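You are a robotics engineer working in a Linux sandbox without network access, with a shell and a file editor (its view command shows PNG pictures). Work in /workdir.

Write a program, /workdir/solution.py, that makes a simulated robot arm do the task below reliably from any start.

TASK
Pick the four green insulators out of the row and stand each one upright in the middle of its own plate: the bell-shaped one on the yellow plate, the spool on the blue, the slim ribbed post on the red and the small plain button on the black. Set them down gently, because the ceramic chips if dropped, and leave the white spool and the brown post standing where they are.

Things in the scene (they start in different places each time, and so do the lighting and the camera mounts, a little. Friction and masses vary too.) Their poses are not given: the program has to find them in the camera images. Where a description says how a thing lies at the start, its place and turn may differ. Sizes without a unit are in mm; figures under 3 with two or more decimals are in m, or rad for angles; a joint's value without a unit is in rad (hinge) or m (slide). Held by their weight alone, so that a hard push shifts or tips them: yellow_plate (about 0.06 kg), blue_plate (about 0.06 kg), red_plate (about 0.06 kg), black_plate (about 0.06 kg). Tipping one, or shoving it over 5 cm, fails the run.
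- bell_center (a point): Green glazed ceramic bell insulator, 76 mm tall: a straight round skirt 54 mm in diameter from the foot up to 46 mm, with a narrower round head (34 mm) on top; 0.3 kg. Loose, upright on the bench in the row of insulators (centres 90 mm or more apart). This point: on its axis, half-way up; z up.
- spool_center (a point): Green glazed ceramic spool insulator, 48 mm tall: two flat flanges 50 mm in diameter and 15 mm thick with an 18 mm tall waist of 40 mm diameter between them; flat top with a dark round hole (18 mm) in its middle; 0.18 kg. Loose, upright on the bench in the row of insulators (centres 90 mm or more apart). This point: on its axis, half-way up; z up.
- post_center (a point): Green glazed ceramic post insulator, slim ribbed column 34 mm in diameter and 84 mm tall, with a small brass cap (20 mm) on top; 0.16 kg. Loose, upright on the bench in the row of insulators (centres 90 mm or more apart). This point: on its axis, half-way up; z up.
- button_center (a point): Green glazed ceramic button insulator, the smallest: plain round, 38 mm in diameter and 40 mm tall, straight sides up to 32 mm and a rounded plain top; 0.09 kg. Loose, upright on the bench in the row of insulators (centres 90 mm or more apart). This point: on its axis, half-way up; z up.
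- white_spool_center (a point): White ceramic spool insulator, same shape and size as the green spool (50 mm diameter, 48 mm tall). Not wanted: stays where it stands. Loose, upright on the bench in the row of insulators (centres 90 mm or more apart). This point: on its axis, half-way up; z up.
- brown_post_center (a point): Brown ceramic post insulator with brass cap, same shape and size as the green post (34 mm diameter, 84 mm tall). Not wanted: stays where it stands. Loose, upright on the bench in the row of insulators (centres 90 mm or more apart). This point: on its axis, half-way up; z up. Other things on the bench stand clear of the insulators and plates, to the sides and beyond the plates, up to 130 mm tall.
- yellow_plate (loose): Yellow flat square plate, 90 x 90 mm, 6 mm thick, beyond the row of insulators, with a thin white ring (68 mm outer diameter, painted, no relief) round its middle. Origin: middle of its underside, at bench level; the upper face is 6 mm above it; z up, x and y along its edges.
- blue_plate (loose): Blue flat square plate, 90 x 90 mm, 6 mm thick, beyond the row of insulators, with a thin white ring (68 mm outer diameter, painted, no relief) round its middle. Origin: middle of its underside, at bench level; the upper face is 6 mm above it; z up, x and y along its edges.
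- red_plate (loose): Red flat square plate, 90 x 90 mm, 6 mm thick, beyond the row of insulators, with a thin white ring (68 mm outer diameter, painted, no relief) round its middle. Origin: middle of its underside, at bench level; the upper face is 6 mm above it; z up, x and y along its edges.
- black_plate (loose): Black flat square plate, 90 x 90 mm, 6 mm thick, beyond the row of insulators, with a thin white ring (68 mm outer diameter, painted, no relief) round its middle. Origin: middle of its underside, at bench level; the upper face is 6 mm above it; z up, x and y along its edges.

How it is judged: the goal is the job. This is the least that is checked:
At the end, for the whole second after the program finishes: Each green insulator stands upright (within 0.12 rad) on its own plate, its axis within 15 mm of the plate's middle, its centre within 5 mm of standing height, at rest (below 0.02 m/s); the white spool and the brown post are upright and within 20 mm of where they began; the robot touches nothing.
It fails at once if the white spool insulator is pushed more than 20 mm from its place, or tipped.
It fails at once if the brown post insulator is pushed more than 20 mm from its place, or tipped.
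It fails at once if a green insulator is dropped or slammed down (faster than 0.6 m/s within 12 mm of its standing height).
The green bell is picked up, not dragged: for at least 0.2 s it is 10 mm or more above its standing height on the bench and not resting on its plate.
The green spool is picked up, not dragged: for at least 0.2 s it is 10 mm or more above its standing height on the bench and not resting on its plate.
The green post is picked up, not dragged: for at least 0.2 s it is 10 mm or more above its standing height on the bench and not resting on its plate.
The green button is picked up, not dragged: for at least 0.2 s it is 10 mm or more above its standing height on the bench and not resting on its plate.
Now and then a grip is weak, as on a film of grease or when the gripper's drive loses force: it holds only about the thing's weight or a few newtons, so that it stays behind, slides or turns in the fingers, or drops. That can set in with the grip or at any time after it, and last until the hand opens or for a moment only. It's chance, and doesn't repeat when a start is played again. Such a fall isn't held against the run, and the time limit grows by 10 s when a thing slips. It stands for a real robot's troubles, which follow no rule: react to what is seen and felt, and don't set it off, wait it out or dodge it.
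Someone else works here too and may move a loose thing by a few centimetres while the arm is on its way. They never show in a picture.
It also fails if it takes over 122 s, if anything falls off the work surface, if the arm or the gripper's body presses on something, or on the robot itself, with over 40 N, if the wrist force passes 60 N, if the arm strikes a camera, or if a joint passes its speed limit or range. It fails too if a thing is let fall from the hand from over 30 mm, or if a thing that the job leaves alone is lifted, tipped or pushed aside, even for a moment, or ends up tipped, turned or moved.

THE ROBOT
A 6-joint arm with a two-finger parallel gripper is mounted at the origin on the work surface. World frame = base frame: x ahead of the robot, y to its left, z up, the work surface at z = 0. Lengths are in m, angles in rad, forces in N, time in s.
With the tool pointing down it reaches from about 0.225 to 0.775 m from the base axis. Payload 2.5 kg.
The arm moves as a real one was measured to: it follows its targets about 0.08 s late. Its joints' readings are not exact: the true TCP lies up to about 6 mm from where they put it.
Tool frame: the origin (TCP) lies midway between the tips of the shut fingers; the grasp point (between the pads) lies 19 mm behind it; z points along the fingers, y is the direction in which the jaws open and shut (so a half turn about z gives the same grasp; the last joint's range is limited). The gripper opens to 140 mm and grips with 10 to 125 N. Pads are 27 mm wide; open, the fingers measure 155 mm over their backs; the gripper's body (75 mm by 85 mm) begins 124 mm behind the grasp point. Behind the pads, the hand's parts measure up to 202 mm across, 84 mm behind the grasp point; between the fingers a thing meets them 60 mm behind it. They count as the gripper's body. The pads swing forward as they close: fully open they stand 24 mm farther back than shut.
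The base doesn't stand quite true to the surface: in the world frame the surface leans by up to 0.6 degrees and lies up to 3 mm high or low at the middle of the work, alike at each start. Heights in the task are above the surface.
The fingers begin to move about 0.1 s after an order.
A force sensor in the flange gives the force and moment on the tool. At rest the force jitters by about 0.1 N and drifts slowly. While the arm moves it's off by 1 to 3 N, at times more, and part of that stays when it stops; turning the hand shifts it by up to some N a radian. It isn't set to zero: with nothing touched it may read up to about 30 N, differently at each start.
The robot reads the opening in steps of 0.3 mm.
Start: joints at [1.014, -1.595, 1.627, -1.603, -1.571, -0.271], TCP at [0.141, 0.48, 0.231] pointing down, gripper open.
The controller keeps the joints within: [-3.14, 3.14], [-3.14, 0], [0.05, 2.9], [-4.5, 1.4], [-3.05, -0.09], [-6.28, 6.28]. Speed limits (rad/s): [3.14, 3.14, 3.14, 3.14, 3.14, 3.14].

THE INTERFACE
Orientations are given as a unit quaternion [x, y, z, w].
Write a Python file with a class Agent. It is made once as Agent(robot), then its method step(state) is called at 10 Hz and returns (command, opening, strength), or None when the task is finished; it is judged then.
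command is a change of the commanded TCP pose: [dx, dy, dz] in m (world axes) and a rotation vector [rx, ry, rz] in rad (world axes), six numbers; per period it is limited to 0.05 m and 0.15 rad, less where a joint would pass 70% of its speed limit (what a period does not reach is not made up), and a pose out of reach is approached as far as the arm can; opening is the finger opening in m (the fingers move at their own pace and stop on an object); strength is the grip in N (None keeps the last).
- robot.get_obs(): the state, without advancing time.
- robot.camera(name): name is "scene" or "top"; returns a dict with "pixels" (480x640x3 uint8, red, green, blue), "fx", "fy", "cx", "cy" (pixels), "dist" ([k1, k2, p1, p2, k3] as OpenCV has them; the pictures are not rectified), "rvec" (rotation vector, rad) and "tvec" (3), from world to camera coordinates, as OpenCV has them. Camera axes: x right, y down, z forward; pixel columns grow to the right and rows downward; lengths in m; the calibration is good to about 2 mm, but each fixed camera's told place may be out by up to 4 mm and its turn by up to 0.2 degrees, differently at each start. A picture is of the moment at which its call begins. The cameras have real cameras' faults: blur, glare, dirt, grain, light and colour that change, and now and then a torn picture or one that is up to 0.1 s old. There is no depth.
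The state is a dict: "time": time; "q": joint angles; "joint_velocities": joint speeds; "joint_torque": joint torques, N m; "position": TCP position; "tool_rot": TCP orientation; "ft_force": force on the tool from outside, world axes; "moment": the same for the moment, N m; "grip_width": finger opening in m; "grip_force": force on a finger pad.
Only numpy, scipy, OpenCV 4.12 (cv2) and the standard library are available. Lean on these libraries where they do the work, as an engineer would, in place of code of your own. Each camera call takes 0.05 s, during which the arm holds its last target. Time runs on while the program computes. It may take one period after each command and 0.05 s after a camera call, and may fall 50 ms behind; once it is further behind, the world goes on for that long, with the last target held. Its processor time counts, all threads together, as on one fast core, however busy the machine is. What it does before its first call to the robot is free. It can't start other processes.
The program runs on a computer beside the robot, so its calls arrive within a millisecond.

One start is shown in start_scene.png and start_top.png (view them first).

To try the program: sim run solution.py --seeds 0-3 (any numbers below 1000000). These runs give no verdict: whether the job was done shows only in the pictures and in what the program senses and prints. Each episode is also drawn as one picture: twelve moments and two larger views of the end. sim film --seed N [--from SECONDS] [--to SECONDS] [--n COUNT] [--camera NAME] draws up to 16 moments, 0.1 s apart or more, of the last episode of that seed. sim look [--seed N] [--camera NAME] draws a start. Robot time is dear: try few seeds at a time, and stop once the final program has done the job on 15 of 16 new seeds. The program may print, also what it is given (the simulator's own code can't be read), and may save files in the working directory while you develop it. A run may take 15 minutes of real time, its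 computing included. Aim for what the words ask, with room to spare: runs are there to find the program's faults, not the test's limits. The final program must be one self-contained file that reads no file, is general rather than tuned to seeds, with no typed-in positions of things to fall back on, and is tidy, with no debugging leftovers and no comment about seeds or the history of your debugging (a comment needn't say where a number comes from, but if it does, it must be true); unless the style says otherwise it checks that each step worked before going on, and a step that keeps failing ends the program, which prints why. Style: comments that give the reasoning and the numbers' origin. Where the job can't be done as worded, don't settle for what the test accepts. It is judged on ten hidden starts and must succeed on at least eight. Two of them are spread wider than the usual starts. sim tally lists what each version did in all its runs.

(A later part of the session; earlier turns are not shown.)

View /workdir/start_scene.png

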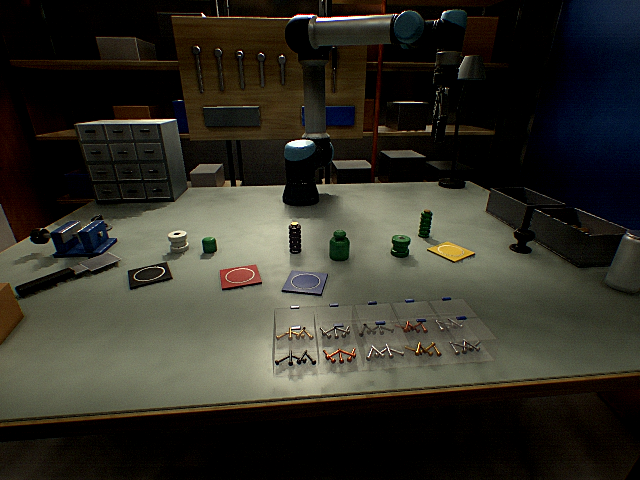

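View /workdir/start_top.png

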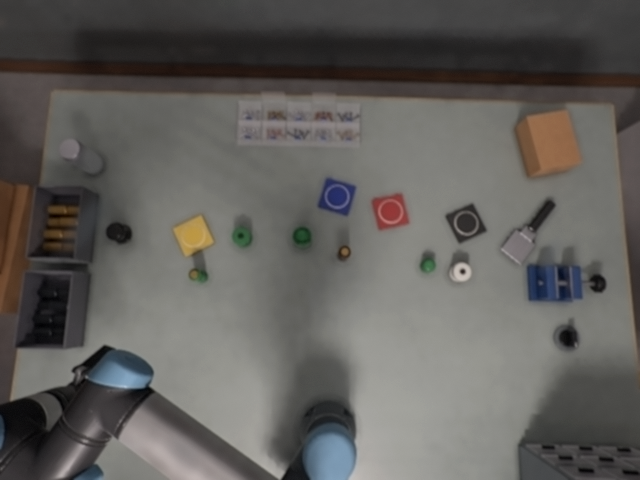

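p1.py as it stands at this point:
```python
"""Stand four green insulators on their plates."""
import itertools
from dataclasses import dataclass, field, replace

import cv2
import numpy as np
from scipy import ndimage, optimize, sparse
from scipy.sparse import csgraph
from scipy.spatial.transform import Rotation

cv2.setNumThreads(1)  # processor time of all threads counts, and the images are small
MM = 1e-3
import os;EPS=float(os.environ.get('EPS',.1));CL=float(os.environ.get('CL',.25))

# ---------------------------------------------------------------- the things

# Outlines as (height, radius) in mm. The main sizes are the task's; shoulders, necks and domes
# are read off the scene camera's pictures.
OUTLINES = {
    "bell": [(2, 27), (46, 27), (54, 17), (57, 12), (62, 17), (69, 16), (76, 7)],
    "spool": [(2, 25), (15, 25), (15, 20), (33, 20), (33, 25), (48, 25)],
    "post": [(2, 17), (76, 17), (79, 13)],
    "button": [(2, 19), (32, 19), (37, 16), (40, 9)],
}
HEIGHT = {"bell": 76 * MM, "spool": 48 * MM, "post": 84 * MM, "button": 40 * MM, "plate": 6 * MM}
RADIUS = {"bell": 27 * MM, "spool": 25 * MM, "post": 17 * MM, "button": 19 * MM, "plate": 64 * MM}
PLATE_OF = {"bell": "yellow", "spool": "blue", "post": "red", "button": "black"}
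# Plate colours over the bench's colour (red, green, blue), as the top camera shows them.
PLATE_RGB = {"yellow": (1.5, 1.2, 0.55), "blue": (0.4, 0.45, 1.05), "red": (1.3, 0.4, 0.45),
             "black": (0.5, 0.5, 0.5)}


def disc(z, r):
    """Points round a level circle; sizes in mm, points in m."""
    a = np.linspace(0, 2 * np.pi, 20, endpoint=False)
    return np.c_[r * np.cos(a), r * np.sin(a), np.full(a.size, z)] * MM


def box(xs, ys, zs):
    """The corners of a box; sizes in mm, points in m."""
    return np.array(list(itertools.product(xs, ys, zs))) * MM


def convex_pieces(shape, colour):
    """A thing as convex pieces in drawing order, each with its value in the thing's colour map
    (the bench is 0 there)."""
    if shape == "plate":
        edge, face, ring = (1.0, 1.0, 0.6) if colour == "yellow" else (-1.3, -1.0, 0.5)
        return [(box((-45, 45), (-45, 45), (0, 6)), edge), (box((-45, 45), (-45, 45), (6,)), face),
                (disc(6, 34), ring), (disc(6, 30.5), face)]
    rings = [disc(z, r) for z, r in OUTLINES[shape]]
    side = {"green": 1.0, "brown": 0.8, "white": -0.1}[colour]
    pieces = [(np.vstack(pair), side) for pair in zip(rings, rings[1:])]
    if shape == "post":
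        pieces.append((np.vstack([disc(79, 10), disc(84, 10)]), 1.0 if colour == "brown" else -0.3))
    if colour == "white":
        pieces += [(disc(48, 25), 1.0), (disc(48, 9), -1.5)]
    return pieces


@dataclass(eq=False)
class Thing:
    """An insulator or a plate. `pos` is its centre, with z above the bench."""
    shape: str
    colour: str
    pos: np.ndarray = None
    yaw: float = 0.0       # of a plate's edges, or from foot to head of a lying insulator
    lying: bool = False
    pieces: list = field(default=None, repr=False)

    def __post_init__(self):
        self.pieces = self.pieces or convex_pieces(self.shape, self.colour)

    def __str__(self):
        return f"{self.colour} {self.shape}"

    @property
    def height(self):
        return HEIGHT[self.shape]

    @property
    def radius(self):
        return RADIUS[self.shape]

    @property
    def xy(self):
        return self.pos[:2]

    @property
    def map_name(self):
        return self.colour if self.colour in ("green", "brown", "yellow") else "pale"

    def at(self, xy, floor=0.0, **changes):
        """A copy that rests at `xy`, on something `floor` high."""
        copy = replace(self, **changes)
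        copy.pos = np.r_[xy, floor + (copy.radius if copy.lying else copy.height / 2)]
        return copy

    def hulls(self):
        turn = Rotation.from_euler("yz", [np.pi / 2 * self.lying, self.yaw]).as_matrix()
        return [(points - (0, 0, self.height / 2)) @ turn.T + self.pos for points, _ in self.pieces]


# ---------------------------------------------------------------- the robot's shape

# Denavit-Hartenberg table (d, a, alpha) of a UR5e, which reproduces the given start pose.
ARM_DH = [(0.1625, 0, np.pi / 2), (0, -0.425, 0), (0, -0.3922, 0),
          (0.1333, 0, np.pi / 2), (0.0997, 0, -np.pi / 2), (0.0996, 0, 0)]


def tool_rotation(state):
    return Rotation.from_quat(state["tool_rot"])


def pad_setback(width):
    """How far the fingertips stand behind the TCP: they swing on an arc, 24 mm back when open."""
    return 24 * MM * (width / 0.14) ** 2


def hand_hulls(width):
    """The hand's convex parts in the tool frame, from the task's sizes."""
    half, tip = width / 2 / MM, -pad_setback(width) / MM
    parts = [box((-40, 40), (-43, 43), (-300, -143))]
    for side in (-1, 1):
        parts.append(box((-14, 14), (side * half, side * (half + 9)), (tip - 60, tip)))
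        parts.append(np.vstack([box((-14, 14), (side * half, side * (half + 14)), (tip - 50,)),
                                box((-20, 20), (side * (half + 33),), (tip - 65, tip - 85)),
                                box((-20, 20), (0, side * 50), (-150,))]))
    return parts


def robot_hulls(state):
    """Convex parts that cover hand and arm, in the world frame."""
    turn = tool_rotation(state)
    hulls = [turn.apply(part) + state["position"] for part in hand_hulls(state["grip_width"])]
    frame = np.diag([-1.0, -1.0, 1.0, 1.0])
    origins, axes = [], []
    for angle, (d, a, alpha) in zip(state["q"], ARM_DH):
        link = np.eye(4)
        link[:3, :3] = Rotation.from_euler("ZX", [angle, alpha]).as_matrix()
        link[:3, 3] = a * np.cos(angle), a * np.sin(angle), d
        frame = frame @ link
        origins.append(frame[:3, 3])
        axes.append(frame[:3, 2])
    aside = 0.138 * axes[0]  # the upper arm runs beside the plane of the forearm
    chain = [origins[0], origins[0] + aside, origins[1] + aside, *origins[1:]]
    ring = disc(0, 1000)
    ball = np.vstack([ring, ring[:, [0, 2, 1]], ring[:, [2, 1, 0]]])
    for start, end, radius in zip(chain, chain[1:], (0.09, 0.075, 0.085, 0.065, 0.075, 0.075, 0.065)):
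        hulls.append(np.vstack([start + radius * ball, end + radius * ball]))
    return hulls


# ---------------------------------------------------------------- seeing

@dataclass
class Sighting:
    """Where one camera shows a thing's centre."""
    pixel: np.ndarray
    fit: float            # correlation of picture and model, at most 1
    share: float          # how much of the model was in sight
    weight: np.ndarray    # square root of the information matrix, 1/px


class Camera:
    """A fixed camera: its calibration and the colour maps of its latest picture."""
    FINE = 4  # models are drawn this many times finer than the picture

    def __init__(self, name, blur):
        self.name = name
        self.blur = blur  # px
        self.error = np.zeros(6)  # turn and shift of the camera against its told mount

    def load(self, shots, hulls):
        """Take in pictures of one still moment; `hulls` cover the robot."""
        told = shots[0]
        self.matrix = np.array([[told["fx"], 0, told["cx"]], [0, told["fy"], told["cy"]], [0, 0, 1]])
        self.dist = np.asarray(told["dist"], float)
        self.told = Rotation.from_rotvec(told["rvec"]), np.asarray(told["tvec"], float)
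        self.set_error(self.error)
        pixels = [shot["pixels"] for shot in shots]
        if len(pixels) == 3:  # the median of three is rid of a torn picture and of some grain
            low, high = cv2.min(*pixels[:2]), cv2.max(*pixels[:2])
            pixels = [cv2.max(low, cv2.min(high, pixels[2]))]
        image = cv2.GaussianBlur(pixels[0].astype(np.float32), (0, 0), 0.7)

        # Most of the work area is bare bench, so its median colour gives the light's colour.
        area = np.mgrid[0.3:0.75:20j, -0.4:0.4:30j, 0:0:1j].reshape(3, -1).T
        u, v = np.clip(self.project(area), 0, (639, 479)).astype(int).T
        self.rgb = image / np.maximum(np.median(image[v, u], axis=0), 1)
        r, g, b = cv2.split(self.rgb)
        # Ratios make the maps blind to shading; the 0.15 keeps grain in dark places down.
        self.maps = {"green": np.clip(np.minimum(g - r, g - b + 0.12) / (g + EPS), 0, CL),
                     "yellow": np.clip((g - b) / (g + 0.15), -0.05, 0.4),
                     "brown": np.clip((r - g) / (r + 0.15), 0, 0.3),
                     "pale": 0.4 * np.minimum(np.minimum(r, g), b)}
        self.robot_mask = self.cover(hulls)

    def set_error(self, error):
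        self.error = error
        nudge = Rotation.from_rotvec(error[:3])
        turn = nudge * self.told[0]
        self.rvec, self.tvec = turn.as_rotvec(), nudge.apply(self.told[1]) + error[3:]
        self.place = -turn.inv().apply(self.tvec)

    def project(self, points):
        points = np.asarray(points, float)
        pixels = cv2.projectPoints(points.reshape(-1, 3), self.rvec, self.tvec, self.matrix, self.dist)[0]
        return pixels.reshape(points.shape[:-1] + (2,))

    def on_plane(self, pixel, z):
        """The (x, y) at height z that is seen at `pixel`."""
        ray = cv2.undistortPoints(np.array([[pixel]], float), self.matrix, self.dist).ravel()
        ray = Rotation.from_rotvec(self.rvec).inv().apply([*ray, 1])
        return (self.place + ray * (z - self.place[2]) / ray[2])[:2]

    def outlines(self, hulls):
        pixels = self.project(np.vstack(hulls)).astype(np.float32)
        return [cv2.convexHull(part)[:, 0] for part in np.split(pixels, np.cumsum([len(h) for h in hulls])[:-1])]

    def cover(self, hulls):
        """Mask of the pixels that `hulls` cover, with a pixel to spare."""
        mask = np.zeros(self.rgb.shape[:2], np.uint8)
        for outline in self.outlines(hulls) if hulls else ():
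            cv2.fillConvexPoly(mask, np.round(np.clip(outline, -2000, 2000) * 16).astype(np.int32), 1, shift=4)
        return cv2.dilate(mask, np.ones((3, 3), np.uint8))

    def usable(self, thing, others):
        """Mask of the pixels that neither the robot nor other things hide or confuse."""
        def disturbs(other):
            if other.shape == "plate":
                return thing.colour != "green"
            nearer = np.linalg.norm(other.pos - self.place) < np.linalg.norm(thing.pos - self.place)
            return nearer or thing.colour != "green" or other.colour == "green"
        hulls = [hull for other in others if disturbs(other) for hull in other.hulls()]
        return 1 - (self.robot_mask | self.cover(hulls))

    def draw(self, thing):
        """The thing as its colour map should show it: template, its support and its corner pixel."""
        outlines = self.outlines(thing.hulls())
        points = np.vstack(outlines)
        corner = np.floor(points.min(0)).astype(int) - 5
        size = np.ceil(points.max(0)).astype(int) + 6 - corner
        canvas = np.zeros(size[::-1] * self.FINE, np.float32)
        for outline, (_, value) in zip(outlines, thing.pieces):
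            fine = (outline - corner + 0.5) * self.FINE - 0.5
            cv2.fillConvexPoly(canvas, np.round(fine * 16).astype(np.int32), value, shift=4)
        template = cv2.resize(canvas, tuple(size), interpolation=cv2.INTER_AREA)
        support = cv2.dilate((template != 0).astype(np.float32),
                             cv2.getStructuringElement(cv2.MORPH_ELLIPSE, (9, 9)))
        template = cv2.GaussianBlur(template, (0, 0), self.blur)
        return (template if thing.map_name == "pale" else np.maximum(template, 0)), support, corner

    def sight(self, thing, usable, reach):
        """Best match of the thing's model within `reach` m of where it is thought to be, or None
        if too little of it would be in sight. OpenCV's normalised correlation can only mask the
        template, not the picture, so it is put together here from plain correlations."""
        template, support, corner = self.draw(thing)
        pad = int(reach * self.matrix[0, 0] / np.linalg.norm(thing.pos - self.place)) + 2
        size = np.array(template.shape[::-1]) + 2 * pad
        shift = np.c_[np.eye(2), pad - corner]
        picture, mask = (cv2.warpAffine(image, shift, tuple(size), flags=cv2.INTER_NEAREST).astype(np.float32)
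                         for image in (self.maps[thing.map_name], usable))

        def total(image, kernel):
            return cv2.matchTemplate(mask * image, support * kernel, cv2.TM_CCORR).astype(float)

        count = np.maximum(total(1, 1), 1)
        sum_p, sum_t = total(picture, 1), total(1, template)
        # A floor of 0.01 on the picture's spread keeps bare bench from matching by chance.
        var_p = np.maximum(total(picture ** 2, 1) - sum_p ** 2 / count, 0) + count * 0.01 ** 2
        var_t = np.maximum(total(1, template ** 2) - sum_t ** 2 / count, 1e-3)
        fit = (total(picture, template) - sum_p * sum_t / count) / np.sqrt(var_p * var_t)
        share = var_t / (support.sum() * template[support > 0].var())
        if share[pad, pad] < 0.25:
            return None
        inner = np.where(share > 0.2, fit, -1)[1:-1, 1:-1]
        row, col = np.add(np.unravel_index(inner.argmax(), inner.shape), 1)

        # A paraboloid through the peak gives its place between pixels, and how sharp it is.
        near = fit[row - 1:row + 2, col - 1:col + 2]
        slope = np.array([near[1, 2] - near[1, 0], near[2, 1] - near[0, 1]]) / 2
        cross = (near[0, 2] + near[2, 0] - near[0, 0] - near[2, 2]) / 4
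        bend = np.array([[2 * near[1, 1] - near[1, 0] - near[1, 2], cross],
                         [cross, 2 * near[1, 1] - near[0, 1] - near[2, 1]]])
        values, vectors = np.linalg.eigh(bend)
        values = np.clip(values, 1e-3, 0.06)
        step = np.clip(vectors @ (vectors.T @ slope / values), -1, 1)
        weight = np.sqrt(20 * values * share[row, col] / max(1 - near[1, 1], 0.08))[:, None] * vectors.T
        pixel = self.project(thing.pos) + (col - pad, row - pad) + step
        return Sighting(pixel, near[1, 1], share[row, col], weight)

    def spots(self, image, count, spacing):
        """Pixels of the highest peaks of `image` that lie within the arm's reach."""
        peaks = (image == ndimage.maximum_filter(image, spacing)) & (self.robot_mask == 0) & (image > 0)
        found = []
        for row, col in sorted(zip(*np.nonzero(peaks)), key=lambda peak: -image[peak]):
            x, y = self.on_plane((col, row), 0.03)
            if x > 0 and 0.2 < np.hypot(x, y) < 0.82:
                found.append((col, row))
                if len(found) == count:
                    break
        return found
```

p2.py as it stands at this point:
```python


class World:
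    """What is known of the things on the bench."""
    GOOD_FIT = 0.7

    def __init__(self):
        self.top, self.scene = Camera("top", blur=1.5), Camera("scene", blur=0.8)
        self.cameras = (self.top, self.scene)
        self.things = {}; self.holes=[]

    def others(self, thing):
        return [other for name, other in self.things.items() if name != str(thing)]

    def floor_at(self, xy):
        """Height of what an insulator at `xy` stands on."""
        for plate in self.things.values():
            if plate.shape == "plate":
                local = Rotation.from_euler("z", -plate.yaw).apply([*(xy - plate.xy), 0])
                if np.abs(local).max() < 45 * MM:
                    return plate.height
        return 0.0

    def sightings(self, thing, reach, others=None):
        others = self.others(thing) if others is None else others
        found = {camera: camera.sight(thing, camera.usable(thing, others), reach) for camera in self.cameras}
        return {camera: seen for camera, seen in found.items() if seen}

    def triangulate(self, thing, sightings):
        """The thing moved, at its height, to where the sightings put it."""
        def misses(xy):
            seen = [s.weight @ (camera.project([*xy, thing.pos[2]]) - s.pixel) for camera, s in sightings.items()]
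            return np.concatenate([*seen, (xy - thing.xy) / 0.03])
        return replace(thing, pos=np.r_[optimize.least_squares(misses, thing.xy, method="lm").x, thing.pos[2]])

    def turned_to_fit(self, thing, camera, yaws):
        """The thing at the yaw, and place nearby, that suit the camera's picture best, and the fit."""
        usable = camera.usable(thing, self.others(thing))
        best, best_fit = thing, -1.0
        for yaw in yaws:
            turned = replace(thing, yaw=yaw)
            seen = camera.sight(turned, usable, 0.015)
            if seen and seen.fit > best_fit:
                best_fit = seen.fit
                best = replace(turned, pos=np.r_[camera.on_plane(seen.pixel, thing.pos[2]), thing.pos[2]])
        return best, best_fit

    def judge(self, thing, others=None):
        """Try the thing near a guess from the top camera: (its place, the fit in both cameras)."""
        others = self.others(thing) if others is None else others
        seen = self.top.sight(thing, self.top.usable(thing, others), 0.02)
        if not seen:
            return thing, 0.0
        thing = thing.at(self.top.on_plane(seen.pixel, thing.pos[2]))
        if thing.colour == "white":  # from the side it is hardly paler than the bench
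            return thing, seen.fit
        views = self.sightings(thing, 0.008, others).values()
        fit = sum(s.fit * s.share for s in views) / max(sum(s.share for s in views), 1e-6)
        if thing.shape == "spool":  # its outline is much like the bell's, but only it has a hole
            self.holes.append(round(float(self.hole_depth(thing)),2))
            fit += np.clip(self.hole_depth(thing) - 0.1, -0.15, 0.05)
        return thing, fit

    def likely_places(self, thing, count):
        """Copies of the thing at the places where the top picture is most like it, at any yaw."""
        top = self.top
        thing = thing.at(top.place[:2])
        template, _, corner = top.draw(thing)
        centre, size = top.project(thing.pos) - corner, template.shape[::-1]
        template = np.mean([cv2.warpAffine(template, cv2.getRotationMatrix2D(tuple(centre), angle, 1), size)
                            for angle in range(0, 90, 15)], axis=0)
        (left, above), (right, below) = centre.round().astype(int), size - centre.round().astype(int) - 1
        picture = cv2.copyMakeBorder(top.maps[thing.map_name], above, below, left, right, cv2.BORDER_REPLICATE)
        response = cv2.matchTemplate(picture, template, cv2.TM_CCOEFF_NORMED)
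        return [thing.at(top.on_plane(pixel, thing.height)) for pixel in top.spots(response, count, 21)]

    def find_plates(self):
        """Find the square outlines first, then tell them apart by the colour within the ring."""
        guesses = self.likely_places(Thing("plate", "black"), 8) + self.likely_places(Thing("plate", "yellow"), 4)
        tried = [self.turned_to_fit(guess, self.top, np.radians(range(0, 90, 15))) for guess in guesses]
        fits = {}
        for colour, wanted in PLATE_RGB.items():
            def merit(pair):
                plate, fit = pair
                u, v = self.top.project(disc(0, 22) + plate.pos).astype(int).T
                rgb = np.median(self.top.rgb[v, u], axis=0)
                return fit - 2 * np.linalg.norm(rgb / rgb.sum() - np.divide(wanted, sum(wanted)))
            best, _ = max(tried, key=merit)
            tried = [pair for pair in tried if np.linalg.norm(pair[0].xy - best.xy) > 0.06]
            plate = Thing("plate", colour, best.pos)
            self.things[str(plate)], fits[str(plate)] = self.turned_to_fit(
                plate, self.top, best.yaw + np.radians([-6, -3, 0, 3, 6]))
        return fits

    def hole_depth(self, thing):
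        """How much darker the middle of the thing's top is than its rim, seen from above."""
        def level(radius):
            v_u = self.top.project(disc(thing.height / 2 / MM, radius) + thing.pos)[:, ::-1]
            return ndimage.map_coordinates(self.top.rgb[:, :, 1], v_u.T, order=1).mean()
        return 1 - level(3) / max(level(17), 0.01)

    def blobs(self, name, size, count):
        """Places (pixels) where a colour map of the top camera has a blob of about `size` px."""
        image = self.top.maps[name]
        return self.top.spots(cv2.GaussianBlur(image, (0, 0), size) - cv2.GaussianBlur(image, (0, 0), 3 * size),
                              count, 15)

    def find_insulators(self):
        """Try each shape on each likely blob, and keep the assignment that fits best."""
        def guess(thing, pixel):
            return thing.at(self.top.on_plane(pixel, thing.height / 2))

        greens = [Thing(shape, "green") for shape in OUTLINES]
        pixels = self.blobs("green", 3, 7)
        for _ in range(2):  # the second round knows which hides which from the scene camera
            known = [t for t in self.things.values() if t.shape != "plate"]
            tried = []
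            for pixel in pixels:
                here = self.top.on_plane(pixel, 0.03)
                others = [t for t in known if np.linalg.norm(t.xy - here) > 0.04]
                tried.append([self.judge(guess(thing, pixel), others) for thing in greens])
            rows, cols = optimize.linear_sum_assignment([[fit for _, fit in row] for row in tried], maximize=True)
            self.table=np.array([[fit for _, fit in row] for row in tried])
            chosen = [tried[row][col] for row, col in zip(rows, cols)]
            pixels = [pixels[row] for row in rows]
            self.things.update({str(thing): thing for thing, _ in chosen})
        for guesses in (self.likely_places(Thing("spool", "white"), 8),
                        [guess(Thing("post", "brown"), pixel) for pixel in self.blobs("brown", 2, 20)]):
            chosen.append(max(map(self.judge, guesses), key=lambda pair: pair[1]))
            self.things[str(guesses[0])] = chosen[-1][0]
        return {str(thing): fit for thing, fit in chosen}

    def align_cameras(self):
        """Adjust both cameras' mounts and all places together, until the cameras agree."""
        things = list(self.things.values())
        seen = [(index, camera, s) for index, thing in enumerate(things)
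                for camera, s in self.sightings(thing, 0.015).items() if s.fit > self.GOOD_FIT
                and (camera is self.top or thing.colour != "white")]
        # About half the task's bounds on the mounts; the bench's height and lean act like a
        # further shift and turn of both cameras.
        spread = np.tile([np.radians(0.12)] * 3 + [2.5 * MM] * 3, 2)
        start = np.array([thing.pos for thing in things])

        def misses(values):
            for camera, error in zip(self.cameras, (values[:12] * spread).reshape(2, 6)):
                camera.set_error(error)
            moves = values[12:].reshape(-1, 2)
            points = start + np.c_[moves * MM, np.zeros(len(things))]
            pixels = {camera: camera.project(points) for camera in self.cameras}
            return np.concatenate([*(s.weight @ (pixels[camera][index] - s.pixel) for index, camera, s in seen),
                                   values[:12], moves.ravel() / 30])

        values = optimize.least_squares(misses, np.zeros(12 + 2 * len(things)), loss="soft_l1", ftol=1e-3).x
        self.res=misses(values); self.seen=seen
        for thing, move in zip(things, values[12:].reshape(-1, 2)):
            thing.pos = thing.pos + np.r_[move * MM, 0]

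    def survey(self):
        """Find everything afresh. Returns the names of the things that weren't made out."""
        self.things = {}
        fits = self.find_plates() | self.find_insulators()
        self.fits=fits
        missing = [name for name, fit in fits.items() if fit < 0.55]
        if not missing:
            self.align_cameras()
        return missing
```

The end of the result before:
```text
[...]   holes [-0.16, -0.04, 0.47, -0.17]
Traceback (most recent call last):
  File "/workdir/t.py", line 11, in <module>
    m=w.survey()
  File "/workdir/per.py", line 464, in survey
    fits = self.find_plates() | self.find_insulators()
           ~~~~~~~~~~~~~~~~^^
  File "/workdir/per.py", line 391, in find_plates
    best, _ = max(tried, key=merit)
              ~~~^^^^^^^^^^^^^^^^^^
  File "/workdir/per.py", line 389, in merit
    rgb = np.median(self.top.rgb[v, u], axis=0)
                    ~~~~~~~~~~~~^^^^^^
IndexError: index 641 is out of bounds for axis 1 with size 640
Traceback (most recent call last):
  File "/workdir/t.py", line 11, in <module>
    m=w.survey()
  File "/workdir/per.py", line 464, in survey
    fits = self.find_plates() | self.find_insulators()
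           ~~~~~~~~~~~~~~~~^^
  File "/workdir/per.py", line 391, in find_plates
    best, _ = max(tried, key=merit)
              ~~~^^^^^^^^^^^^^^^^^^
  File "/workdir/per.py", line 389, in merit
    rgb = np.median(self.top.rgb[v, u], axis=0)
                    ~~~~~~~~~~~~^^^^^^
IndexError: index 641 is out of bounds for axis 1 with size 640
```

```bash
cd /workdir; python3 - <<'E'
a=open('p1.py').read()
a=a.replace('''    def on_plane(''','''    def colour_at(self, points):
        """Mean colour, over the bench's, of the pixels that show `points`."""
        pixels = self.project(points).astype(np.float32)[None]
        return cv2.remap(self.rgb, pixels, None, cv2.INTER_LINEAR, borderMode=cv2.BORDER_REPLICATE)[0].mean(0) + 1e-3

    def on_plane(''')
open('p1.py','w').write(a)
b=open('p2.py').read()
b=b.replace('''                u, v = self.top.project(disc(0, 22) + plate.pos).astype(int).T
                rgb = np.median(self.top.rgb[v, u], axis=0)
''','''                rgb = self.top.colour_at(disc(0, 20) + plate.pos)
''')
b=b.replace('''        def level(radius):
            v_u = self.top.project(disc(thing.height / 2 / MM, radius) + thing.pos)[:, ::-1]
            return ndimage.map_coordinates(self.top.rgb[:, :, 1], v_u.T, order=1).mean()
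        return 1 - level(3) / max(level(17), 0.01)
''','''        middle, rim = (self.top.colour_at(disc(thing.height / 2 / MM, r) + thing.pos)[1] for r in (3, 17))
        return 1 - middle / rim
''')
open('p2.py','w').write(b)
E
cat p1.py p2.py > per.py; python3 t.py | tail -29; EPS=0.05 CL=0.18 python3 t.py | grep "^('green"
```

```text
9 [] cpu 0.02 0.8 {'yellow plate': 0.96, 'blue plate': 0.97, 'red plate': 0.97, 'black plate': 0.98, 'green button': 0.98, 'green bell': 0.98, 'green spool': 1.03, 'green post': 0.87, 'white spool': 0.7, 'brown post': 0.94}
  margin [((0.98), (0.71)), ((0.98), (0.76)), ((1.03), (0.9)), ((0.87), (0.72))]
  holes [-0.07, -0.24, 0.27, 0.26]
10 [] cpu 0.02 1.04 {'yellow plate': 0.98, 'blue plate': 0.94, 'red plate': 0.96, 'black plate': 0.97, 'green button': 0.97, 'green spool': 0.99, 'green bell': 0.97, 'green post': 0.84, 'white spool': 0.9, 'brown post': 0.92}
  margin [((0.97), (0.74)), ((0.99), (0.86)), ((0.97), (0.74)), ((0.84), (0.71))]
  holes [-0.12, 0.44, -0.32, 0.21]
11 [] cpu 0.02 0.86 {'yellow plate': 0.96, 'blue plate': 0.95, 'red plate': 0.95, 'black plate': 0.91, 'green button': 0.98, 'green bell': 0.92, 'green spool': 0.98, 'green post': 0.94, 'white spool': 0.82, 'brown post': 0.88}
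  margin [((0.98), (0.71)), ((0.92), (0.8)), ((0.98), (0.86)), ((0.94), (0.79))]
  holes [-0.1, -0.17, 0.3, -0.03]
('black plate', 'scene') fit [0.91 0.91 0.93 0.95] med [ 0.71 -0.04] std [2.22 1.4 ] max [4.77 3.62]
('black plate', 'top') fit [0.88 0.91 0.95 0.96] med [-0.05  0.13] std [0.4  0.51] max [0.67 1.39]
('blue plate', 'scene') fit [0.82 0.84 0.88 0.95] med [ 0.8 -0.2] std [2.74 1.11] max [5.01 2.84]
('blue plate', 'top') fit [0.92 0.94 0.94 0.96] med [-0.22 -0.24] std [0.31 0.26] max [0.92 0.87]
('brown post', 'scene') fit [0.4  0.43 0.81 0.87] med [-1.52 -1.24] std [3.17 1.19] max [8.88 2.83]
('brown post', 'top') fit [0.82 0.87 0.87 0.94] med [0.73 1.44] std [1.49 3.73] max [5.14 9.85]
('green bell', 'scene') fit [0.87 0.88 0.88 0.97] med [-1.6  -0.21] std [1.3  0.38] max [3.74 1.05]
('green bell', 'top') fit [0.95 0.95 0.96 0.98] med [ 0.2  -0.01] std [0.15 0.25] max [0.42 0.56]
('green button', 'scene') fit [0.94 0.96 0.97 0.98] med [-0.12 -0.25] std [1.31 0.84] max [3.12 1.91]
('green button', 'top') fit [0.96 0.96 0.97 0.98] med [0.02 0.02] std [0.17 0.38] max [0.4  0.68]
('green post', 'scene') fit [0.79 0.83 0.91 0.96] med [ 0.13 -0.01] std [1.08 1.53] max [2.31 2.68]
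('green post', 'top') fit [0.73 0.78 0.78 0.86] med [-0.26 -0.18] std [0.44 1.49] max [1.2  3.59]
('green spool', 'scene') fit [0.83 0.87 0.88 0.96] med [0.9  0.02] std [1.87 0.78] max [4.79 1.42]
('green spool', 'top') fit [0.95 0.96 0.97 0.97] med [-0.17  0.08] std [0.21 0.51] max [0.8  1.02]
('red plate', 'scene') fit [0.59 0.79 0.82 0.96] med [1.02 0.42] std [1.68 0.83] max [4.57 2.51]
('red plate', 'top') fit [0.94 0.94 0.95 0.96] med [-0.04 -0.01] std [0.32 0.27] max [0.52 0.4 ]
('white spool', 'scene') fit [0.37 0.46 0.54 0.64] med [ 1.14 -0.82] std [3.83 1.44] max [6.81 2.53]
('white spool', 'top') fit [0.71 0.73 0.79 0.83] med [0.39 0.38] std [1.06 0.69] max [2.34 1.78]
('yellow plate', 'scene') fit [0.52 0.82 0.95 0.96] med [-1.16 -0.04] std [1.11 0.38] max [2.52 0.76]
('yellow plate', 'top') fit [0.96 0.96 0.97 0.97] med [ 0.47 -0.05] std [0.61 0.27] max [1.35 0.5 ]
('green bell', 'scene') fit [0.88 0.89 0.89 0.95] med [-1.59 -0.29] std [1.43 0.45] max [3.78 1.21]
('green bell', 'top') fit [0.88 0.91 0.92 0.94] med [ 0.17 -0.03] std [0.18 0.29] max [0.46 0.67]
('green button', 'scene') fit [0.95 0.95 0.95 0.96] med [-0.14 -0.29] std [1.62 1.13] max [4.15 2.91]
('green button', 'top') fit [0.89 0.89 0.91 0.93] med [-0.01 -0.02] std [0.25 0.47] max [0.47 0.9 ]
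('green post', 'scene') fit [0.81 0.82 0.88 0.95] med [0.34 0.62] std [1.35 1.64] max [2.77 2.44]
('green post', 'top') fit [0.73 0.78 0.79 0.84] med [-0.32 -0.32] std [0.36 1.6 ] max [1.19 3.72]
('green spool', 'scene') fit [0.86 0.88 0.9  0.95] med [0.84 0.19] std [1.74 0.78] max [4.05 1.33]
('green spool', 'top') fit [0.86 0.89 0.9  0.91] med [-0.16  0.1 ] std [0.25 0.46] max [0.79 0.97]
```

```bash
cd /workdir; sed -i '/^import os;EPS/d; s/(g + EPS), 0, CL)/(g + 0.1), 0, 0.25)/' p1.py
python3 - <<'E'
b=open('p2.py').read()
b=b.replace("; self.holes=[]","").replace("            self.holes.append(round(float(self.hole_depth(thing)),2))\n","")
b=b.replace("            self.table=np.array([[fit for _, fit in row] for row in tried])\n","").replace("        self.res=misses(values); self.seen=seen\n","        misses(values)  # leaves the cameras at the solution\n").replace("        self.fits=fits\n","")
b+='''
    def follow(self, thing, exact=False):
        """Bring one thing's place up to date. Returns how far it has moved, or None if it should
        be in sight and isn't. Unless `exact`, shifts within the cameras' scatter are ignored."""
        for reach in (0.012, 0.08):
            seen = self.sightings(thing, reach)
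            if thing.colour == "white":
                seen.pop(self.scene, None)
            if not seen:
                return 0.0
            good = {camera: s for camera, s in seen.items() if s.fit > self.GOOD_FIT}
            if good:
                found = self.triangulate(thing, good)
                shift = np.linalg.norm(found.xy - thing.xy)
                if shift < 0.007 and not exact:
                    return 0.0
                if shift < 0.007 or reach > 0.05:
                    break
        else:
            return None
        if thing.shape == "plate":
            if shift > 0.007:
                camera = max(good, key=lambda camera: good[camera].share)
                found.yaw = self.turned_to_fit(found, camera, thing.yaw + np.radians(range(-24, 25, 8)))[0].yaw
        else:
            found = found.at(found.xy, self.floor_at(found.xy))
        good = {camera: s for camera, s in self.sightings(found, 0.012).items() if camera in good}
        thing.pos, thing.yaw = self.triangulate(found, good).pos, found.yaw
        return shift
'''
open('p2.py','w').write(b)
E
cat > p3.py <<'E'


# ---------------------------------------------------------------- planning

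# Height of the fingertips over an insulator's foot. 14 mm keeps them off the bench through the
# arm's 6 mm and the bench's 3 mm of error and its lean; the tall post is held higher, so that its
# cap stays well short of the knuckles, 79 mm behind the tips.
GRIP_HEIGHT = {"bell": 18 * MM, "spool": 14 * MM, "post": 28 * MM, "button": 14 * MM}
JAW_GAP = 18 * MM      # on each side, for the errors of camera and arm together
LOW_LIFT = 22 * MM     # well over the 10 mm that count as lifted and over the plates, yet a short fall
HIGH_LIFT = 115 * MM   # over a post that stands on a plate
TRAVEL_Z = 0.15        # the empty hand passes over everything, which is at most 130 mm tall


def open_width(thing):
    return 2 * (thing.radius + JAW_GAP)


def clearance(xy, yaw, tip_z, width, others, load_radius=0.0):
    """Least level gap between the insulators `others` and the hand with its load. `xy` (..., 2)
    and `yaw` (...) may be arrays; yaw is that of the tool's x axis."""
    gap = np.full(np.broadcast(np.asarray(xy)[..., 0], yaw).shape, 1.0)
    for other in others:
        if other.shape == "plate":
            continue
        radius = np.hypot(other.radius, other.height / 2) if other.lying else other.radius
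        d = other.xy - xy
        across = np.abs(d[..., 0] * np.cos(yaw) + d[..., 1] * np.sin(yaw))
        along = np.abs(d[..., 1] * np.cos(yaw) - d[..., 0] * np.sin(yaw))
        # The fingers widen from pad to knuckle (see hand_hulls); 8 mm allow for height errors.
        overlap = other.pos[2] + other.height / 2 + 8 * MM - tip_z - pad_setback(width)
        half_length = width / 2 + np.interp(overlap / MM, (45, 65), (10, 33)) * MM
        half_depth = np.interp(overlap / MM, (45, 65), (14, 20)) * MM
        to_hand = np.hypot(np.maximum(across - half_depth, 0), np.maximum(along - half_length, 0))
        gap = np.minimum(gap, np.minimum(to_hand, np.hypot(across, along) - load_radius) - radius)
    return gap


def choose_yaw(world, thing, xy, tip_z, yaw_now):
    """The turn of the hand at `xy` that keeps the open fingers clear of the neighbours and, as far
    as that allows, out of the scene camera's view of the thing. Returns it and its gap."""
    yaws = np.radians(np.arange(-110, 111, 5))
    gaps = clearance(xy, yaws, tip_z, open_width(thing), world.others(thing))
    sight_line = np.arctan2(*(world.scene.place[:2] - xy)[::-1])
    cost = (np.maximum(0.035 - gaps, 0) / 0.01) ** 2 + 2 * np.sin(yaws - sight_line) ** 2 + 0.3 * np.abs(yaws - yaw_now)
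    return yaws[cost.argmin()], gaps[cost.argmin()]


def plan_carry(world, thing, start, goal, start_yaw, goal_yaw):
    """A way for the held insulator as rows (x, y, yaw), and its least gap to other insulators.

    The way leads round the others, not over them, so that the ceramic can stay low: if it slips it
    then falls a finger's breadth onto bare bench and stays on its foot."""
    others = world.others(thing)
    cell = 0.01
    grid = np.moveaxis(np.mgrid[0:0.8:cell, -0.75:0.75:cell], 0, -1)

    def yaw_at(xy):
        gone, left = (np.linalg.norm(xy - end, axis=-1) for end in (start, goal))
        return start_yaw + (goal_yaw - start_yaw) * np.clip(2 * gone / (gone + left + 1e-9) - 0.5, 0, 1)

    def gap_at(xy, things):
        return clearance(xy, yaw_at(xy), LOW_LIFT + GRIP_HEIGHT[thing.shape], 2 * thing.radius, things, thing.radius)

    # Unknown things stand to the sides and beyond the plates: keep between the job and the base.
    places = np.array([start, goal, *(other.xy for other in others)])
    corners = np.vstack([places, 0.28 * places / np.linalg.norm(places, axis=1, keepdims=True)])
    inside = np.zeros(grid.shape[:2], np.uint8)
    cv2.fillConvexPoly(inside, cv2.convexHull(np.round((corners - grid[0, 0]) / cell)[:, ::-1].astype(np.int32)), 1)
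    reach = np.linalg.norm(grid, axis=-1)
    astray = ndimage.distance_transform_edt(1 - inside) * cell + np.maximum(0.29 - reach, 0) + np.maximum(reach - 0.76, 0)

    gap = gap_at(grid, others)
    cost = 1 + (astray / 0.015) ** 2 + (np.maximum(0.05 - gap, 0) / 0.012) ** 2 + 500 * (gap < 0.012)
    cost += (np.maximum(0.07 - gap_at(grid, [t for t in others if t.colour != "green"]), 0) / 0.03) ** 2
    for plate in others:  # a fall onto a plate's edge could topple the insulator
        if plate.shape == "plate" and np.linalg.norm(plate.xy - goal) > 0.03:
            cost += 1.5 * (np.linalg.norm(grid - plate.xy, axis=-1) < 0.055 + thing.radius)

    index = np.arange(cost.size).reshape(cost.shape)
    edges = []
    for dx, dy in ((0, 1), (1, 0), (1, 1), (1, -1), (1, 2), (2, 1), (1, -2), (2, -1)):
        a, b = index[2:-2, 2:-2].ravel(), np.roll(index, (-dx, -dy), (0, 1))[2:-2, 2:-2].ravel()
        edges.append((np.hypot(dx, dy) * (cost.flat[a] + cost.flat[b]), a, b))
    lengths, a, b = np.hstack(edges)
    graph = sparse.csr_matrix((lengths, (a.astype(int), b.astype(int))), shape=(cost.size, cost.size))
    first, node = (np.linalg.norm(grid[2:-2, 2:-2] - end, axis=-1).argmin() for end in (start, goal))
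    first, node = index[2:-2, 2:-2].flat[[first, node]]
    before = csgraph.dijkstra(graph, directed=False, indices=first, return_predecessors=True)[1]
    way = [goal]
    while (node := before[node]) not in (first, -9999):
        way.append(grid.reshape(-1, 2)[node])
    way = resample(np.array([start, *way[::-1]]), np.linspace(0, 1, 100))
    length = np.linalg.norm(np.diff(way, axis=0), axis=1).sum()
    # Round the grid's corners off over about 15 mm; mirroring the ends keeps them in place.
    way = ndimage.gaussian_filter1d(np.pad(way, ((99, 99), (0, 0)), "reflect", reflect_type="odd"),
                                    min(20, 1.5 / max(length, 0.01)), axis=0)[99:-99]
    return np.c_[way, yaw_at(way)], gap_at(way, others).min()


def resample(way, shares, scale=1.0):
    """The points at the given shares of a polyline's length, its axes weighted by `scale`."""
    along = np.r_[0, np.cumsum(np.linalg.norm(np.diff(way, axis=0) * scale, axis=1) + 1e-9)]
    return np.column_stack([np.interp(np.multiply(shares, along[-1]), along, axis) for axis in way.T])


def pace(way, step):
    """Cut a way of poses (x, y, z, yaw, lean) into periods: at most `step` m or 0.12 rad each,
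    speeding up and slowing down over three periods."""
    scale = np.array([1, 1, 1, step / 0.12, step / 0.12])
    length = np.linalg.norm(np.diff(way, axis=0) * scale, axis=1).sum()
    ramp = [1, 2, 2, 1] if length > 1.5 * step else [1, 1]
    speeds = np.convolve(np.ones(int(length / step) + 1), ramp)
    return resample(way, np.cumsum(speeds) / speeds.sum(), scale)


def hand_rotation(yaw, lean=0.0):
    """The tool pointing down, turned by `yaw` and leaning by `lean` about the jaws' axis."""
    return Rotation.from_euler("ZYX", [yaw, lean, np.pi])


# ---------------------------------------------------------------- doing

class Setback(Exception):
    """A step didn't work, and the insulator has to be tried again."""


class GiveUp(Exception):
    """The job can't be finished."""


class Agent:
    """Runs the job as a generator that yields one pose change per control period."""
    GRIP = 25.0         # N; eight times the bell's weight, and gentle on glaze
    ON_TARGET = 0.006   # an insulator further from its plate's middle is set down anew
    TRIES = 5

    def __init__(self, robot):
        self.robot = robot
        self.world = World()
        self.state = None
        self.pose = None             # commanded x, y, z, yaw, lean
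        self.opening = 0.14
        self.aim = np.zeros(2)       # TCP reading less the cameras' place for the same point
        self.job = self.run()

    def step(self, state):
        self.state = state
        try:
            return next(self.job), self.opening, self.GRIP
        except StopIteration:
            return None

    # -- moving

    def command(self, pose):
        turn = hand_rotation(*pose[3:]) * hand_rotation(*self.pose[3:]).inv()
        change = np.r_[pose[:3] - self.pose[:3], turn.as_rotvec()]
        self.pose = np.array(pose)
        yield change

    def wait(self, periods):
        for _ in range(periods):
            yield np.zeros(6)

    def settle(self):
        """Wait for the arm to arrive, and make up for what the controller may have cut off."""
        for _ in range(8):
            yield from self.wait(1)
            if np.abs(self.state["joint_velocities"]).max() < 0.01:
                break
        miss = self.pose[:3] - self.state["position"]
        twist = (hand_rotation(*self.pose[3:]) * tool_rotation(self.state).inv()).as_rotvec()
        if np.linalg.norm(miss) > 0.002 or np.linalg.norm(twist) > 0.01:
            yield np.r_[miss, twist]
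            yield from self.wait(3)

    def changed(self, xy=None, z=None, yaw=None, lean=None):
        """The commanded pose with some parts replaced."""
        pose = self.pose.copy()
        for where, value in ((slice(2), xy), (2, z), (3, yaw), (4, lean)):
            if value is not None:
                pose[where] = value
        return pose

    def move(self, step=0.02, **parts):
        for pose in pace(np.array([self.pose, self.changed(**parts)]), step):
            yield from self.command(pose)

    def travel(self, xy, yaw, lean=0.0):
        """Take the empty hand up and, in an arc round the base, to above `xy`."""
        way = [self.pose, self.changed(z=max(self.pose[2], TRAVEL_Z))]
        ends = np.array([way[1], self.changed(xy, TRAVEL_Z, yaw, lean)])
        ends[:, :2] = np.c_[np.hypot(*ends[:, :2].T), np.arctan2(ends[:, 1], ends[:, 0])]
        arc = np.linspace(*ends, 30)
        arc[:, :2] = arc[:, :1] * np.c_[np.cos(arc[:, 1]), np.sin(arc[:, 1])]
        for part in (np.array(way), arc) if self.pose[2] < TRAVEL_Z - 0.02 else (np.vstack([way, arc]),):
            for pose in pace(part, 0.04):
                yield from self.command(pose)
        yield from self.settle()

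    def lower(self, z, step, limit):
        """Go down to `z`, unless something pushes back with `limit` N. Returns whether it did."""
        rest = self.state["ft_force"][2]
        for pose in [*pace(np.array([self.pose, self.changed(z=z)]), step), self.changed(z=z)]:
            yield from self.command(pose)
            if self.state["ft_force"][2] - rest > limit:
                yield from self.command(self.changed(z=self.state["position"][2]))
                return True
        return False

    def set_jaws(self, opening):
        """Order an opening and wait until the fingers stand still."""
        self.opening = opening
        yield from self.wait(2)
        for _ in range(20):
            width = self.state["grip_width"]
            yield from self.wait(1)
            if abs(self.state["grip_width"] - width) < 0.5 * MM:
                break

    # -- looking

    def look(self, cameras=None, count=1):
        hulls = robot_hulls(self.state)
        for camera in cameras or self.world.cameras:
            camera.load([self.robot.camera(camera.name) for _ in range(count)], hulls)

    def update(self, needed, skip=None):
        """Look whether anything has been moved. Returns True if so. If one of the things `needed`
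        can't be made out, that is a setback."""
        self.look()
        shifts = {thing: self.world.follow(thing) for thing in self.world.things.values() if thing is not skip}
        if any(shifts.values()) or any(shifts[thing] is None for thing in needed):
            self.look(count=3)
            doubtful = [thing for thing, shift in shifts.items() if shift != 0]
            for thing in doubtful:
                shifts[thing] = self.world.follow(thing, exact=bool(shifts[thing]))
                if shifts[thing] is not None:
                    print(f"{self.state['time']:.1f} s: the {thing} is now at {thing.xy.round(3)}")
            for thing in needed:
                if shifts[thing] is None:
                    raise Setback(f"the {thing} is not where it was")
            return True
        return False

    def survey(self, park=True):
        """Find all things anew, with the arm out of the cameras' way."""
        side = np.copysign(np.radians(55), self.pose[1])
        for attempt in range(3):
            if park or attempt:
                yield from self.travel(0.3 * np.array([np.cos(side), np.sin(side)]), self.pose[3])
                side = -side
            self.look(count=3)
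            missing = self.world.survey()
            if not missing:
                return
        raise GiveUp(f"can't make out the {', the '.join(missing)}")

    def slip(self, thing, hold, reach=0.035):
        """Where the scene camera shows the held thing against where it should be: (sideways, down)
        in m, or None if it can't be seen. `hold` is its centre less the TCP."""
        camera = self.world.scene
        thing.pos = self.state["position"] + hold
        seen = camera.sight(thing, camera.usable(thing, self.world.others(thing)), reach)
        if seen is None:
            return None
        ahead = camera.place[:2] - thing.xy
        sideways = np.array([-ahead[1], ahead[0], 0]) / np.linalg.norm(ahead)
        here, aside, below = camera.project([thing.pos, thing.pos + MM * sideways, thing.pos - (0, 0, MM)])
        r = np.linalg.solve(np.c_[aside - here, below - here], seen.pixel - here) * MM
        self.note('slip', str(thing), (r*1e3).round(1), round(seen.fit,2), round(seen.share,2))
        return r

    def note(self,*a): pass

    # -- the job

    def reach_for(self, thing):
        """Bring the open fingers down round the thing, checking on the way that it is still there."""
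        world = self.world
        for _ in range(4):
            tip_z = thing.pos[2] - thing.height / 2 + GRIP_HEIGHT[thing.shape]
            yaw, gap = choose_yaw(world, thing, thing.xy, tip_z, self.pose[3])
            self.note('pick',str(thing),thing.xy.round(3),yaw,gap)
            self.opening = open_width(thing)
            yield from self.travel(thing.xy + self.aim, yaw)
            if self.update([thing]):
                continue
            blocked = yield from self.lower(thing.pos[2] + thing.height / 2 + 0.02, 0.025, 8)
            if not blocked and self.update([thing]):
                continue
            if blocked or (yield from self.lower(tip_z, 0.01, 6)):
                raise Setback(f"the fingers met something on the way down to the {thing}")
            yield from self.settle()
            return
        raise Setback(f"the {thing} doesn't stay put")

    def transfer(self, thing, plate):
        yield from self.reach_for(thing)
        yield from self.set_jaws(0.0)
        self.note('width',self.state['grip_width'])
        if abs(self.state["grip_width"] - 2 * thing.radius) > 0.004:
            raise Setback(f"the fingers shut to {self.state['grip_width'] / MM:.0f} mm on the {thing}")
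        hold = thing.pos - self.state["position"]
        foot = thing.pos[2] - thing.height / 2
        tip_z = self.pose[2] - foot
        self.look([self.world.scene]); self.slip(thing,hold)
        yield from self.move(0.008, z=tip_z + foot + LOW_LIFT)
        yield from self.settle()
        self.look([self.world.scene]); self.slip(thing,hold)
        for _ in range(3):
            yaw, gap = choose_yaw(self.world, thing, plate.xy, tip_z + plate.height, self.pose[3])
            way, gap2 = plan_carry(self.world, thing, self.pose[:2] - self.aim, plate.xy, self.pose[3], yaw)
            self.note('carry',plate.xy.round(3),yaw,gap,gap2)
            if gap2<0.008: raise GiveUp('tight')
            for pose in pace(np.insert(way, [2, 3], [self.pose[2], 0], axis=1) + np.r_[self.aim, 0, 0, 0], 0.022):
                yield from self.command(pose)
                self.look([self.world.scene]); self.slip(thing,hold)
            yield from self.settle()
            thing.pos = self.state['position'] + hold
            if not self.update([], skip=thing):
                break
        self.slip(thing,hold)
        self.note('down')
        touched = yield from self.lower(tip_z + plate.height - 0.008, 0.0015, 3)
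        self.note('touch',touched,self.state['position'][2]-tip_z)
        yield from self.wait(2)
        self.look([self.world.scene]); self.slip(thing,hold)
        yield from self.set_jaws(open_width(thing))
        thing.pos = thing.at(plate.xy, plate.height).pos
        yield from self.move(0.025, z=TRAVEL_Z)
        self.look(count=3)
        self.note('placed',self.world.follow(thing, exact=True),((thing.xy-plate.xy)*1e3).round(1))

    def run(self):
        yaw, lean, _ = tool_rotation(self.state).as_euler("ZYX")
        self.pose = np.r_[self.state["position"], yaw, lean]
        try:
            yield from self.survey(park=False)
            for shape, colour in PLATE_OF.items():
                try:
                    yield from self.transfer(self.world.things[f"green {shape}"], self.world.things[f"{colour} plate"])
                except Setback as e:
                    print(e); return
            yield from self.travel((0.17,0.25),0)
            self.look(count=3)
            for shape, colour in PLATE_OF.items():
                t,p=self.world.things[f"green {shape}"], self.world.things[f"{colour} plate"]
                print(shape,self.world.follow(t,True),self.world.follow(p,True),((t.xy-p.xy)*1e3).round(1))
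        except GiveUp as reason:
            print(f"Stopped: {reason}")
E
cat > wrap.py <<'E'


import pickle as _pk, time as _tm, traceback as _tb
_A = Agent
class _R:
    def __init__(s, r, a): s.r=r; s.a=a
    def camera(s, n):
        d=s.r.camera(n); s.a.shots.append((n, s.a.state, {**d,'pixels':d['pixels'].copy()})); return d
    def get_obs(s): return s.r.get_obs()
class Agent(_A):
    def __init__(s, robot):
        s.log=[]; s.shots=[]; s.notes=[]
        super().__init__(_R(robot, s))
    def note(s,*a):
        s.notes.append((s.state['time'],)+a)
        if a[0]!='slip': print('   #%.1f'%s.state['time'],*[round(float(x),4) if isinstance(x,float) else x for x in a])
    def step(s, st):
        try: r=super().step(st)
        except Exception: print(_tb.format_exc()); r=None
        s.log.append((st, s.pose.copy(), s.opening))
        if r is None or st['time']>121 and len(s.log)%20==0:
            _pk.dump((s.log,s.notes,s.shots),open('/workdir/data/last.pkl','wb'))
        return r
E
cat > go.sh <<'E'
cat p1.py p2.py p3.py > core.py; cat core.py wrap.py $EXTRA > dev.py
for s in "$@"; do sim run dev.py --seeds $s; mv data/last.pkl data/r$s.pkl; done
E
time bash go.sh 0
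```

```text
seed 0: stopped at 50.41 s: the program stopped with an error, or used up its computing time (50.41 s, 0.91 s of it while the program computed)
  peaks (forces smoothed over 0.04 s; joint_speed as a share of its limit): {'wrist_N': 15.42, 'joint_speed': 0.27}
  printed:
    Traceback (most recent call last):
      File "/workdir/dev.py", line 870, in step
        _pk.dump((s.log,s.notes,s.shots),open('/workdir/data/last.pkl','wb'))
        ~~~~~~~~^^^^^^^^^^^^^^^^^^^^^^^^^^^^^^^^^^^^^^^^^^^^^^^^^^^^^^^^^^^^^
    OSError: [Errno 27] File too large
       #0.0 pick green bell [0.466 0.094] 0.1745 0.0325
       #6.0 width 0.0525
       #6.8 carry [ 0.591 -0.386] 0.3491 0.0601 0.0442
       #11.0 down
       #12.3 touch True 0.0096
       #13.7 placed 0.0019 [1.1 1.5]
       #13.7 pick green spool [ 0.421 -0.003] 0.0 0.1332
       #18.2 width 0.0484
       #19.1 carry [0.652 0.021] 0.0 0.2366 0.1512
       #21.3 down
       #22.8 touch True 0.0057
       #24.4 placed 0.0028 [ 2.2 -1.8]
       #24.4 pick green post [0.4   0.261] -0.1745 0.0362
       #28.6 width 0.0331
       #29.3 carry [ 0.606 -0.114] 0.0 0.0696 0.0438
       #32.9 down
       #34.4 touch True 0.0066
       #35.9 placed 0.003 [-2.7 -1. ]
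       #35.9 pick green button [ 0.41  -0.208] 0.0873 0.0538
       #39.7 width 0.0359
       #40.4 carry [0.601 0.181] -0.2618 0.099 0.0694
    44.2 s: the brown post is now at [0.482 0.295]
       #44.2 carry [0.601 0.181] -0.2618 0.099 0.1133
       #45.0 down
       #46.6 touch True 0.0049
       #48.1 placed 0.0055 [ 3.2 -4.3]
    bell 0.00037874255601703206 0.000778785028660634 [1.4 1.3]
    spool 0.0009524950745826935 0.0014794112670884648 [ 2.7 -1.9]
    post 0.0005304207985312018 0.0017748769391089647 [-3.7 -1.1]
    button 0.002812276246801861 0.0010503680242424215 [ 1.8 -2. ]
seed 0 drawn, picture: /workdir/pics/film_13_0.png
1 run

real	2m4.646s
user	0m0.044s
sys	0m0.007s
```

View /workdir/pics/film_13_0.png

```bash
cd /workdir; ls -la data; wc -l dev.py core.py p?.py
```

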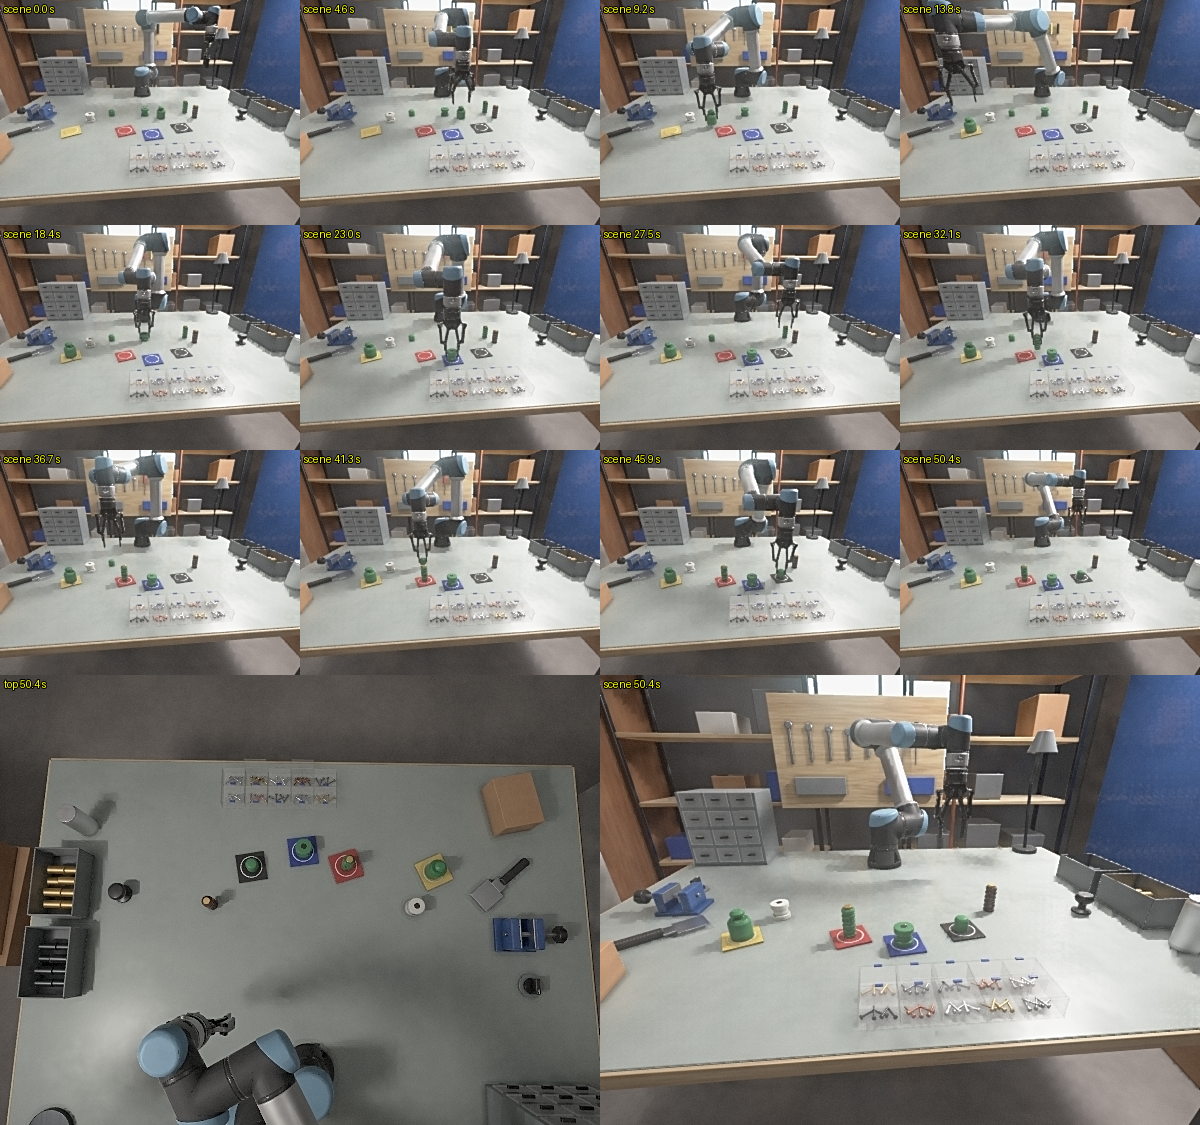

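```text
total 173592
drwxr-xr-x 2 agent agent     4096 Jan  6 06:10 .
drwxr-xr-x 4 agent agent     4096 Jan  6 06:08 ..
-rw-r--r-- 1 agent agent 67108864 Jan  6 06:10 r0.pkl
-rw-r--r-- 1 agent agent  9219062 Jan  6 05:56 s0.pkl
-rw-r--r-- 1 agent agent  9219062 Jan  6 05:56 s1.pkl
-rw-r--r-- 1 agent agent  9219062 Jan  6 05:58 s10.pkl
-rw-r--r-- 1 agent agent  9219062 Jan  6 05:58 s11.pkl
-rw-r--r-- 1 agent agent  9219062 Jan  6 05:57 s2.pkl
-rw-r--r-- 1 agent agent  9219062 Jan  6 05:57 s3.pkl
-rw-r--r-- 1 agent agent  9219062 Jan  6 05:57 s4.pkl
-rw-r--r-- 1 agent agent  9219062 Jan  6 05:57 s5.pkl
-rw-r--r-- 1 agent agent  9219062 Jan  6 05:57 s6.pkl
-rw-r--r-- 1 agent agent  9219062 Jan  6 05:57 s7.pkl
-rw-r--r-- 1 agent agent  9219062 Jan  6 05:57 s8.pkl
-rw-r--r-- 1 agent agent  9219062 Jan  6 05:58 s9.pkl
   871 dev.py
   848 core.py
   307 p1.py
   189 p2.py
   352 p3.py
  2567 total
```

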